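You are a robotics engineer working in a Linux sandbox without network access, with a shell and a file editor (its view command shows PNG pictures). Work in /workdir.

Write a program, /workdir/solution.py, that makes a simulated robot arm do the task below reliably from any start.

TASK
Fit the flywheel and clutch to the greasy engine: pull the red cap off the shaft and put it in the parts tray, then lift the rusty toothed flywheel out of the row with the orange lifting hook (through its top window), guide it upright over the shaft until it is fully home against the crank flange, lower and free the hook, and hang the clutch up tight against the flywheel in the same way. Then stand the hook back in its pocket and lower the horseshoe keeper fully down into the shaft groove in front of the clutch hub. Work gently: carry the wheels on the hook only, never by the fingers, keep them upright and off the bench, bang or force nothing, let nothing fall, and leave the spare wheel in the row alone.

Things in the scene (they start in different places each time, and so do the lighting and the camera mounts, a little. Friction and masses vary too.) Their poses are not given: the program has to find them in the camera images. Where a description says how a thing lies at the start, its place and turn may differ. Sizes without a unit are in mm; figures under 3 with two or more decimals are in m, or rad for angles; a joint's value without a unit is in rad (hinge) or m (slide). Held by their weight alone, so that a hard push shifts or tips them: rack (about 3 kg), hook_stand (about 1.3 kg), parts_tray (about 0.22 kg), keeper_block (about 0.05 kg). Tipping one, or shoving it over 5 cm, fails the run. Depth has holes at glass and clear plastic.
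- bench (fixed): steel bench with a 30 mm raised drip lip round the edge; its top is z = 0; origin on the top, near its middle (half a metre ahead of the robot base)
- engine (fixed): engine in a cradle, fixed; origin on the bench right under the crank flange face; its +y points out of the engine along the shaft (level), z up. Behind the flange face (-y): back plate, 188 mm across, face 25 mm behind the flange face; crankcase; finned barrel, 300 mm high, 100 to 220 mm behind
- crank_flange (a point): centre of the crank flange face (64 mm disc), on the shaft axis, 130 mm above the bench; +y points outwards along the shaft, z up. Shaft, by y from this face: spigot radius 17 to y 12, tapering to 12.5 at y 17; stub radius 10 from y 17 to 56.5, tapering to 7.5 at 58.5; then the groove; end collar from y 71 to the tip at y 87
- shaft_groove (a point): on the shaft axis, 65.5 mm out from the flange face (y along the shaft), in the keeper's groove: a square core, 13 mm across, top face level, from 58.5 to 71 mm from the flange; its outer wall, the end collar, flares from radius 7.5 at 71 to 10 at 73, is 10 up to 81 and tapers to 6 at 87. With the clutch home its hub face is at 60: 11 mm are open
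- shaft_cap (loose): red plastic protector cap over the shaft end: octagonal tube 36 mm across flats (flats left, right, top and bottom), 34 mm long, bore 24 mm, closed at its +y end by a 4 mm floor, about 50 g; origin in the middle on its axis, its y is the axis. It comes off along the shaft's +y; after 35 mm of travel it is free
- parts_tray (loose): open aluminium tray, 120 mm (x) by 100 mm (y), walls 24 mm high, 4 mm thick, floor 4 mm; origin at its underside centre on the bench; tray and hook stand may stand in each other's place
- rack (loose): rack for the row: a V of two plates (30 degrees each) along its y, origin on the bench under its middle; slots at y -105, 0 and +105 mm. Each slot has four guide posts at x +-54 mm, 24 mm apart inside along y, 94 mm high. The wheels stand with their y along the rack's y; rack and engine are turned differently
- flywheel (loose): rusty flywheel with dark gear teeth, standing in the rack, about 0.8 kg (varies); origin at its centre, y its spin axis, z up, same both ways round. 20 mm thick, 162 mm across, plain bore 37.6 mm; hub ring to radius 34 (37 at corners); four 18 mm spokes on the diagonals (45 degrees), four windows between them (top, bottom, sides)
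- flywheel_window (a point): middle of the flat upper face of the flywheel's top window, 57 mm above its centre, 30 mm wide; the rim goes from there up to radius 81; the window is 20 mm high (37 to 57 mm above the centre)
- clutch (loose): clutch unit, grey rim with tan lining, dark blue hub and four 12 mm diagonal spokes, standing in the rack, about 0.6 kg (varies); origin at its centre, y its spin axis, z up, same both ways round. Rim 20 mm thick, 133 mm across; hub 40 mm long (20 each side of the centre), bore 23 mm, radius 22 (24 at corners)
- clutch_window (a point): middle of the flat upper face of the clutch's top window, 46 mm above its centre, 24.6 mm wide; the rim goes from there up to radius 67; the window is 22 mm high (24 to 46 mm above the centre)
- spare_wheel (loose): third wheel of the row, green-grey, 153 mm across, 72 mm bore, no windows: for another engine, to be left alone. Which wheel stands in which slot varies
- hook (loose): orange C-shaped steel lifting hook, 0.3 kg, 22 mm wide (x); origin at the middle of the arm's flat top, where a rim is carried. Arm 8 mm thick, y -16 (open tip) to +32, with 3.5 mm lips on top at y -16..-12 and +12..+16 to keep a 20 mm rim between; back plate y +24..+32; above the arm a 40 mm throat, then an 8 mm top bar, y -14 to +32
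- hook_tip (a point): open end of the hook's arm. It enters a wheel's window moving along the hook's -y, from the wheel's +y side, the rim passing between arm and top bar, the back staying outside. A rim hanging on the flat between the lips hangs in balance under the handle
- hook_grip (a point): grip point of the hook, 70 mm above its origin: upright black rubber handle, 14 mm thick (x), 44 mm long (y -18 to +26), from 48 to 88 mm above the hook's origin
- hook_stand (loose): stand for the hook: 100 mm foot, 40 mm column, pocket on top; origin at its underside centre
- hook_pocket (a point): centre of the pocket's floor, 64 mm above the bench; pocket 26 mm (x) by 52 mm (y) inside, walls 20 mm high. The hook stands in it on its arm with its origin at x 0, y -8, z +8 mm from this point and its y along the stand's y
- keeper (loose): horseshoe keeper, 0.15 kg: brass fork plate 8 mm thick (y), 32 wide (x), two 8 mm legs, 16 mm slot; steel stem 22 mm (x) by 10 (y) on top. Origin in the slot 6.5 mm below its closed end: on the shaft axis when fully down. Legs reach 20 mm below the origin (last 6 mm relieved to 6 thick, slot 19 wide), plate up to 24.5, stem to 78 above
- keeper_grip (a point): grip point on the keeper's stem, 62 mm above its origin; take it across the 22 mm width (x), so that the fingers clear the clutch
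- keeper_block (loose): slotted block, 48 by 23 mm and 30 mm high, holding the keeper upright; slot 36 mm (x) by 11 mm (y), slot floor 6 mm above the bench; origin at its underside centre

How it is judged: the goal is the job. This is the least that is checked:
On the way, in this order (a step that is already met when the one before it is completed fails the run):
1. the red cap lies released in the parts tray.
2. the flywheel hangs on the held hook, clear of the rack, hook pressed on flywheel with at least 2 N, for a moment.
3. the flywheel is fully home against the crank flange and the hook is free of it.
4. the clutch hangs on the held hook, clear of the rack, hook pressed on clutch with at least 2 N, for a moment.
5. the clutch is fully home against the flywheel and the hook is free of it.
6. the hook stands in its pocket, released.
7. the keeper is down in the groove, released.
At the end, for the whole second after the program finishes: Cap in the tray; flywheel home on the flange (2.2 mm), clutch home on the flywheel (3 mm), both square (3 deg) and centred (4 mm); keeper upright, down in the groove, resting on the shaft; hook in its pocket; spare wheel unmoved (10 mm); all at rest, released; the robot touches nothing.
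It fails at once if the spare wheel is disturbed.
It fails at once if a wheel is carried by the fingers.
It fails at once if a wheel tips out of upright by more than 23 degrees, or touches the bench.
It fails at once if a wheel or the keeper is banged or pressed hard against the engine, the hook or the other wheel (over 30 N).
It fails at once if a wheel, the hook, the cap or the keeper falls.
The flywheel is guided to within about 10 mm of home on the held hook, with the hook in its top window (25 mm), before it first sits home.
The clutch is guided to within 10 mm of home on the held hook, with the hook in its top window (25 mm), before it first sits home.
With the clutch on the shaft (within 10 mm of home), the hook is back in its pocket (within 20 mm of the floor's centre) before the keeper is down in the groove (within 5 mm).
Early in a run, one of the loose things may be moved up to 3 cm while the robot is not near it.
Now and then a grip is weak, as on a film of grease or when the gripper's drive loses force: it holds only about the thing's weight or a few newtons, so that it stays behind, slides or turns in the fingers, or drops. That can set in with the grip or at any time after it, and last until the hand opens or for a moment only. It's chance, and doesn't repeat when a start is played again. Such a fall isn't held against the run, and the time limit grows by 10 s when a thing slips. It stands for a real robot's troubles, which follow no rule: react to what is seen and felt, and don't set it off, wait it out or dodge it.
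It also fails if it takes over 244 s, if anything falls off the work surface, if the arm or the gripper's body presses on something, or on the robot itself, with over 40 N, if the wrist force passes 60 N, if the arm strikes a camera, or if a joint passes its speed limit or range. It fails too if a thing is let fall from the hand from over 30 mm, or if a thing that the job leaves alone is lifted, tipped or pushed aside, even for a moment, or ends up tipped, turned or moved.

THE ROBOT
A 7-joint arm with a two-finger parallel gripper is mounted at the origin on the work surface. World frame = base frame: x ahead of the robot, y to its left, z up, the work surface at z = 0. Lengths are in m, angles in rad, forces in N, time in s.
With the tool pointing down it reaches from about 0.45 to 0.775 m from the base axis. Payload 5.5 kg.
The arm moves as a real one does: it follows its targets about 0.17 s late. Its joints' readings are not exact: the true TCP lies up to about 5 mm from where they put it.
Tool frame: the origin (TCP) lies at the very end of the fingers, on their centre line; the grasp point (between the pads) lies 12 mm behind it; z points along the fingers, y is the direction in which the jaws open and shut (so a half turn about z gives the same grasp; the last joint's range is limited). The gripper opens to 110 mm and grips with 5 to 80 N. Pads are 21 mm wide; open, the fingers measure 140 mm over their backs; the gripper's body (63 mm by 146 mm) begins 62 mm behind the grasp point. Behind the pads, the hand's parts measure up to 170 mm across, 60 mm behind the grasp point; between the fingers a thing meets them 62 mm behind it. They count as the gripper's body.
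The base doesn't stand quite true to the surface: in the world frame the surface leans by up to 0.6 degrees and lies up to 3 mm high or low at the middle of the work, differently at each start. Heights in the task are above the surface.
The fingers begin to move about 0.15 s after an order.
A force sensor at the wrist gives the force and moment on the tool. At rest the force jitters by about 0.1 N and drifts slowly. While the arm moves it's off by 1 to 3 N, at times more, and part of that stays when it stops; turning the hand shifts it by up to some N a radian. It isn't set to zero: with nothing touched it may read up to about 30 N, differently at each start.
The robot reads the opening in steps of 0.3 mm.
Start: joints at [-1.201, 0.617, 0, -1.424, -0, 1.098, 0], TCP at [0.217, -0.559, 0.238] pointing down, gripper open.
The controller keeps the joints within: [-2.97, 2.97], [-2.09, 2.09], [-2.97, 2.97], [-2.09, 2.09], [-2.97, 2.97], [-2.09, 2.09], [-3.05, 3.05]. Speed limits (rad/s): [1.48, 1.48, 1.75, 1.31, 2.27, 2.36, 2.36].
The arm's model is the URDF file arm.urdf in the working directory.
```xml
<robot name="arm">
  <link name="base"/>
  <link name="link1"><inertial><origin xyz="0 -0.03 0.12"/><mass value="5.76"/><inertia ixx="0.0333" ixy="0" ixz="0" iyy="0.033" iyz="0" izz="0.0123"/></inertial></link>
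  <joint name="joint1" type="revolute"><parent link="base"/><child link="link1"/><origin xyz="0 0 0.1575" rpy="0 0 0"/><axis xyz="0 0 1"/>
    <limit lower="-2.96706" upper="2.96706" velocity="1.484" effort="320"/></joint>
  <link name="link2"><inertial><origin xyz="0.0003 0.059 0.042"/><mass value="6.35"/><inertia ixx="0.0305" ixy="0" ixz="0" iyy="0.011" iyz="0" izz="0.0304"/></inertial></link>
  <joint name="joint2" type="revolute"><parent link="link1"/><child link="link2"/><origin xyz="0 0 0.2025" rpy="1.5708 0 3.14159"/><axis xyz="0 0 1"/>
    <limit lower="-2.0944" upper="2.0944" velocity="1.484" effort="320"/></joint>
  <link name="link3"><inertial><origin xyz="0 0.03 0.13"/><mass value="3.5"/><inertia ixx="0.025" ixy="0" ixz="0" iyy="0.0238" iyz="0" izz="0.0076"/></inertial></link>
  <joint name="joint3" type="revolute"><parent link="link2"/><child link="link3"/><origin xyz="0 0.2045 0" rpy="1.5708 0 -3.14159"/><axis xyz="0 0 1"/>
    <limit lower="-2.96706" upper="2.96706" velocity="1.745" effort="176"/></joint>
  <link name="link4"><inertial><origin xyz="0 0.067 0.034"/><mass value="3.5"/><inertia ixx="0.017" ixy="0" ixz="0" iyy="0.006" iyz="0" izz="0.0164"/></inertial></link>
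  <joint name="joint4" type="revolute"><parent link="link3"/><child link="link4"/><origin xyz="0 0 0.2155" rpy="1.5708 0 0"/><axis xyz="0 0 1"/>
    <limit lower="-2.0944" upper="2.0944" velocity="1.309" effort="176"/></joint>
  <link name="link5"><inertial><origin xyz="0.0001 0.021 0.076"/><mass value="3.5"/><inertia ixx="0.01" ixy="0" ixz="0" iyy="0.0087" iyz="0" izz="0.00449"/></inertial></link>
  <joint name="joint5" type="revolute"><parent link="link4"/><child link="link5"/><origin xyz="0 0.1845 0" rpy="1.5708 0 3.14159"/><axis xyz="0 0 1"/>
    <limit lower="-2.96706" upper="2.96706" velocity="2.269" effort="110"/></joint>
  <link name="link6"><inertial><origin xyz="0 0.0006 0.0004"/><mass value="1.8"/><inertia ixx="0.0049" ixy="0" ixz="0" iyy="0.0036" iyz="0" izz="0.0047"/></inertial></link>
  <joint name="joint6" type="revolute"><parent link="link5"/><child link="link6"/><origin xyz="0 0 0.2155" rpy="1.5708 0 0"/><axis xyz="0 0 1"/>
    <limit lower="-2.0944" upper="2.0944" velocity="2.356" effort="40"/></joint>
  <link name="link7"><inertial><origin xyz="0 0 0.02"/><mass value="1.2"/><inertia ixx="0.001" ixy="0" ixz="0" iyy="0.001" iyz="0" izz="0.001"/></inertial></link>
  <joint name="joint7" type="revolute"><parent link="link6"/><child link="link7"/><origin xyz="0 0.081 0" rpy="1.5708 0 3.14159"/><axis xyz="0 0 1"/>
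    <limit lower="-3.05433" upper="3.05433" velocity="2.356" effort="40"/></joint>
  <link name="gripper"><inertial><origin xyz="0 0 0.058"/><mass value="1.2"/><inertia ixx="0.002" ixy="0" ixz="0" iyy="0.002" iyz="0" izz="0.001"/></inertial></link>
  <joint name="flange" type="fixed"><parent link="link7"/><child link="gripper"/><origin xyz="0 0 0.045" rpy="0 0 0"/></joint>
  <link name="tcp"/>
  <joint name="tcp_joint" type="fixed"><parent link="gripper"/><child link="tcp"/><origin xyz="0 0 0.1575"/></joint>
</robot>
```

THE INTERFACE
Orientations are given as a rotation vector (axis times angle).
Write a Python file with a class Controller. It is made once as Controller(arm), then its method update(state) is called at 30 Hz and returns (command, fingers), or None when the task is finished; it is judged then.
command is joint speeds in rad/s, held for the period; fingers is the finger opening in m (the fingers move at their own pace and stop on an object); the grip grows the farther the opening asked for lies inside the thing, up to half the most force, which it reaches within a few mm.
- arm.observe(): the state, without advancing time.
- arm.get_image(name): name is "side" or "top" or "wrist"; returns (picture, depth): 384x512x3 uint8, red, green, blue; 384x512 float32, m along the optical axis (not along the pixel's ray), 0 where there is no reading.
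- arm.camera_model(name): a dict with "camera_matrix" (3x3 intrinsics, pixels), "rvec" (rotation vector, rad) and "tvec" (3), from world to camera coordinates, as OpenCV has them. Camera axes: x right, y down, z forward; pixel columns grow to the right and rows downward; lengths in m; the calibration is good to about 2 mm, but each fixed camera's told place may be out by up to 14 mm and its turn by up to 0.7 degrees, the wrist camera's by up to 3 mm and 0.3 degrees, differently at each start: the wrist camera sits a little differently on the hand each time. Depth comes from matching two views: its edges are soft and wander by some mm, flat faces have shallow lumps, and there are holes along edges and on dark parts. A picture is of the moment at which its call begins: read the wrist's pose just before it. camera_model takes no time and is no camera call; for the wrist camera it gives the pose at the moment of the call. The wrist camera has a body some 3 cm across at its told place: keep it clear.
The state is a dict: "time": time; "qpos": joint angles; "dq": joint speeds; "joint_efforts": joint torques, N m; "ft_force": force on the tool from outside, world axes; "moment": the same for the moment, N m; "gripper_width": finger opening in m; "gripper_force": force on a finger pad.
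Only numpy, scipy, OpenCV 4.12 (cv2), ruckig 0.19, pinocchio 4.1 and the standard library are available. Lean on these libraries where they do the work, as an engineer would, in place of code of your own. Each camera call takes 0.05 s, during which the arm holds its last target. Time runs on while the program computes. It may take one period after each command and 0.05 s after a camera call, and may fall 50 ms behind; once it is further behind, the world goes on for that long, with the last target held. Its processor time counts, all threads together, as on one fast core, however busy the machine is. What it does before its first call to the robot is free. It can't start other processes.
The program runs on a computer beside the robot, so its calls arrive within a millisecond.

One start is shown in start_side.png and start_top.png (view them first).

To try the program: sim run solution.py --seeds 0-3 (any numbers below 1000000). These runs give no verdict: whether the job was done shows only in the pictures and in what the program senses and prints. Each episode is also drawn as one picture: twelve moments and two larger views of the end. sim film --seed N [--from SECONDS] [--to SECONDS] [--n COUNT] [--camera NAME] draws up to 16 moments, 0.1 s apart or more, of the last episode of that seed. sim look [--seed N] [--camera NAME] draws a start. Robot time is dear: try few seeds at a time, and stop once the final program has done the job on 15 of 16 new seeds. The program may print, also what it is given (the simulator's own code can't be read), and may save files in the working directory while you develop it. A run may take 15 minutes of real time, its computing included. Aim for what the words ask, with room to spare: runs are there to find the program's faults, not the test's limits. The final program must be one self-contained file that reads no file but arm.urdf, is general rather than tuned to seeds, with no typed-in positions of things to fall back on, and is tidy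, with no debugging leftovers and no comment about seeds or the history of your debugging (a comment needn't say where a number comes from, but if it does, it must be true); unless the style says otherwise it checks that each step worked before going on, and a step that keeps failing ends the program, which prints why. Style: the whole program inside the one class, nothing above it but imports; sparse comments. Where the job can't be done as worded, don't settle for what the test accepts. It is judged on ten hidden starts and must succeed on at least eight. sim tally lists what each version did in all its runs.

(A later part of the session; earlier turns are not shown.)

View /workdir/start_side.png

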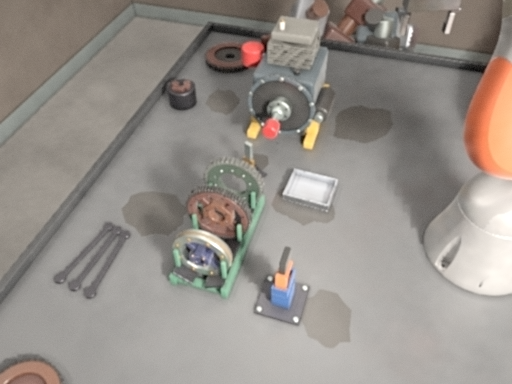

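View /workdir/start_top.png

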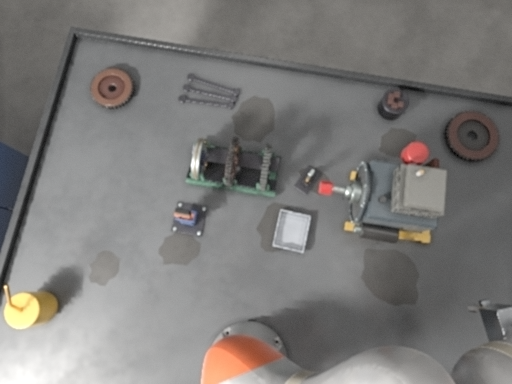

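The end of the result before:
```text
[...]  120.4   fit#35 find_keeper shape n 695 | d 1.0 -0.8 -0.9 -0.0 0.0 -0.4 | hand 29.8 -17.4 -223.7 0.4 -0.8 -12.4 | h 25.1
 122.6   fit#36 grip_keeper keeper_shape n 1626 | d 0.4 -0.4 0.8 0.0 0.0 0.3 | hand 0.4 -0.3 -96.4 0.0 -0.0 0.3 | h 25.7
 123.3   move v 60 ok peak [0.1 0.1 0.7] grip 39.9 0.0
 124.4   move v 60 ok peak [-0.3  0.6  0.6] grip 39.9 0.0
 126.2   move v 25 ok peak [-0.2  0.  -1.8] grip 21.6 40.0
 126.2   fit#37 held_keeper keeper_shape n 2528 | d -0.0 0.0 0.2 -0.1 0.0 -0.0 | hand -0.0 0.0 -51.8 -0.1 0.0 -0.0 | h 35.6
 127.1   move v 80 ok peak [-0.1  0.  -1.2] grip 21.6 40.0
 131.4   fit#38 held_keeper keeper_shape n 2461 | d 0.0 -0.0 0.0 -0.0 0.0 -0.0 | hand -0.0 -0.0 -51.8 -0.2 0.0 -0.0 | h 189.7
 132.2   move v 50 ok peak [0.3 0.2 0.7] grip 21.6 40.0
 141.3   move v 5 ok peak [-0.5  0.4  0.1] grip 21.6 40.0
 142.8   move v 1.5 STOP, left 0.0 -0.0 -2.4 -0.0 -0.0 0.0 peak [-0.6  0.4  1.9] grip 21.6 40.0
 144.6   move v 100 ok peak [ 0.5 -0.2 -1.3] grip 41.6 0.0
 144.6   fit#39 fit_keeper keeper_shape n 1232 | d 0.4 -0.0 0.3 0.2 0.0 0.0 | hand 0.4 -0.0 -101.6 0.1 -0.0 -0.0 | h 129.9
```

View /workdir/pics/film_28_3.png

```bash
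cd /workdir; sim run dev/run.py --seeds 4-7 | grep -v -e printed
```

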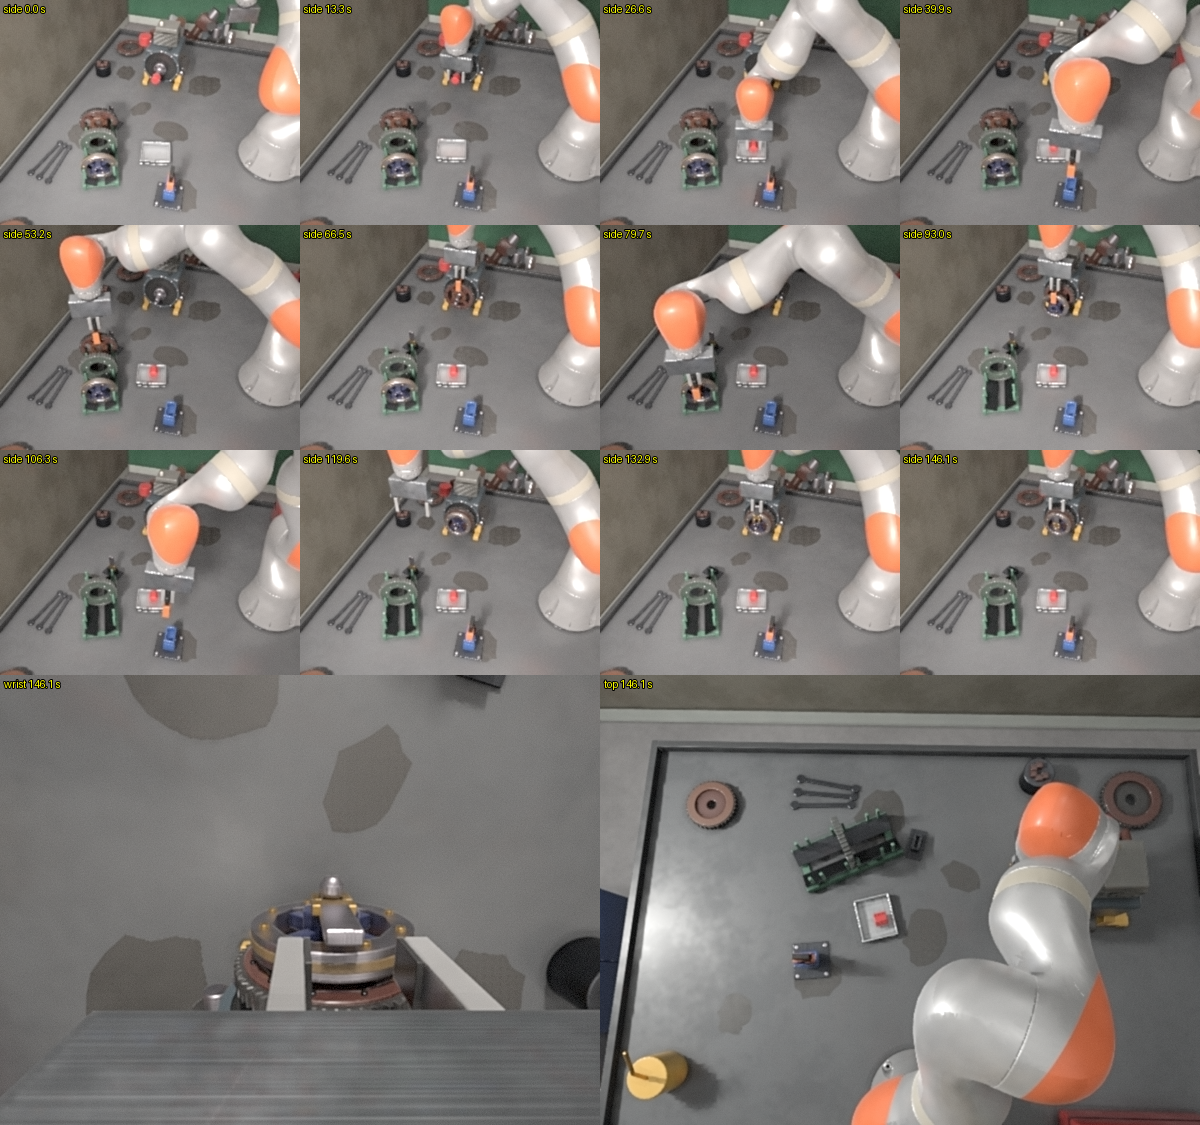

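```text
seed 4: ran (158.93 s, 0.42 s of it while the program computed)
  peaks (forces smoothed over 0.04 s; joint_speed as a share of its limit): {'wrist_N': 11.64, 'joint_speed': 0.63}
    Job done.
    tag 19826
seed 5: ran (22.25 s, 0.27 s of it while the program computed)
  peaks (forces smoothed over 0.04 s; joint_speed as a share of its limit): {'wrist_N': 2.29, 'joint_speed': 0.63}
    Stopped: there is no room for the hand over the tray.
    tag 3947
seed 6: ran (22.08 s, 0.3 s of it while the program computed)
  peaks (forces smoothed over 0.04 s; joint_speed as a share of its limit): {'wrist_N': 2.28, 'joint_speed': 0.63}
    Stopped: there is no room for the hand over the tray.
    tag 8928
seed 7: ran (31.63 s, 0.23 s of it while the program computed)
  peaks (forces smoothed over 0.04 s; joint_speed as a share of its limit): {'wrist_N': 7.0, 'joint_speed': 0.63}
    Stopped: cannot reach [393. -72. 230.] within the joint ranges.
    tag 4733
seed 4 drawn, picture: /workdir/pics/film_32_4.png
seed 5 drawn, picture: /workdir/pics/film_32_5.png
seed 6 drawn, picture: /workdir/pics/film_32_6.png
seed 7 drawn, picture: /workdir/pics/film_32_7.png
4 run
```

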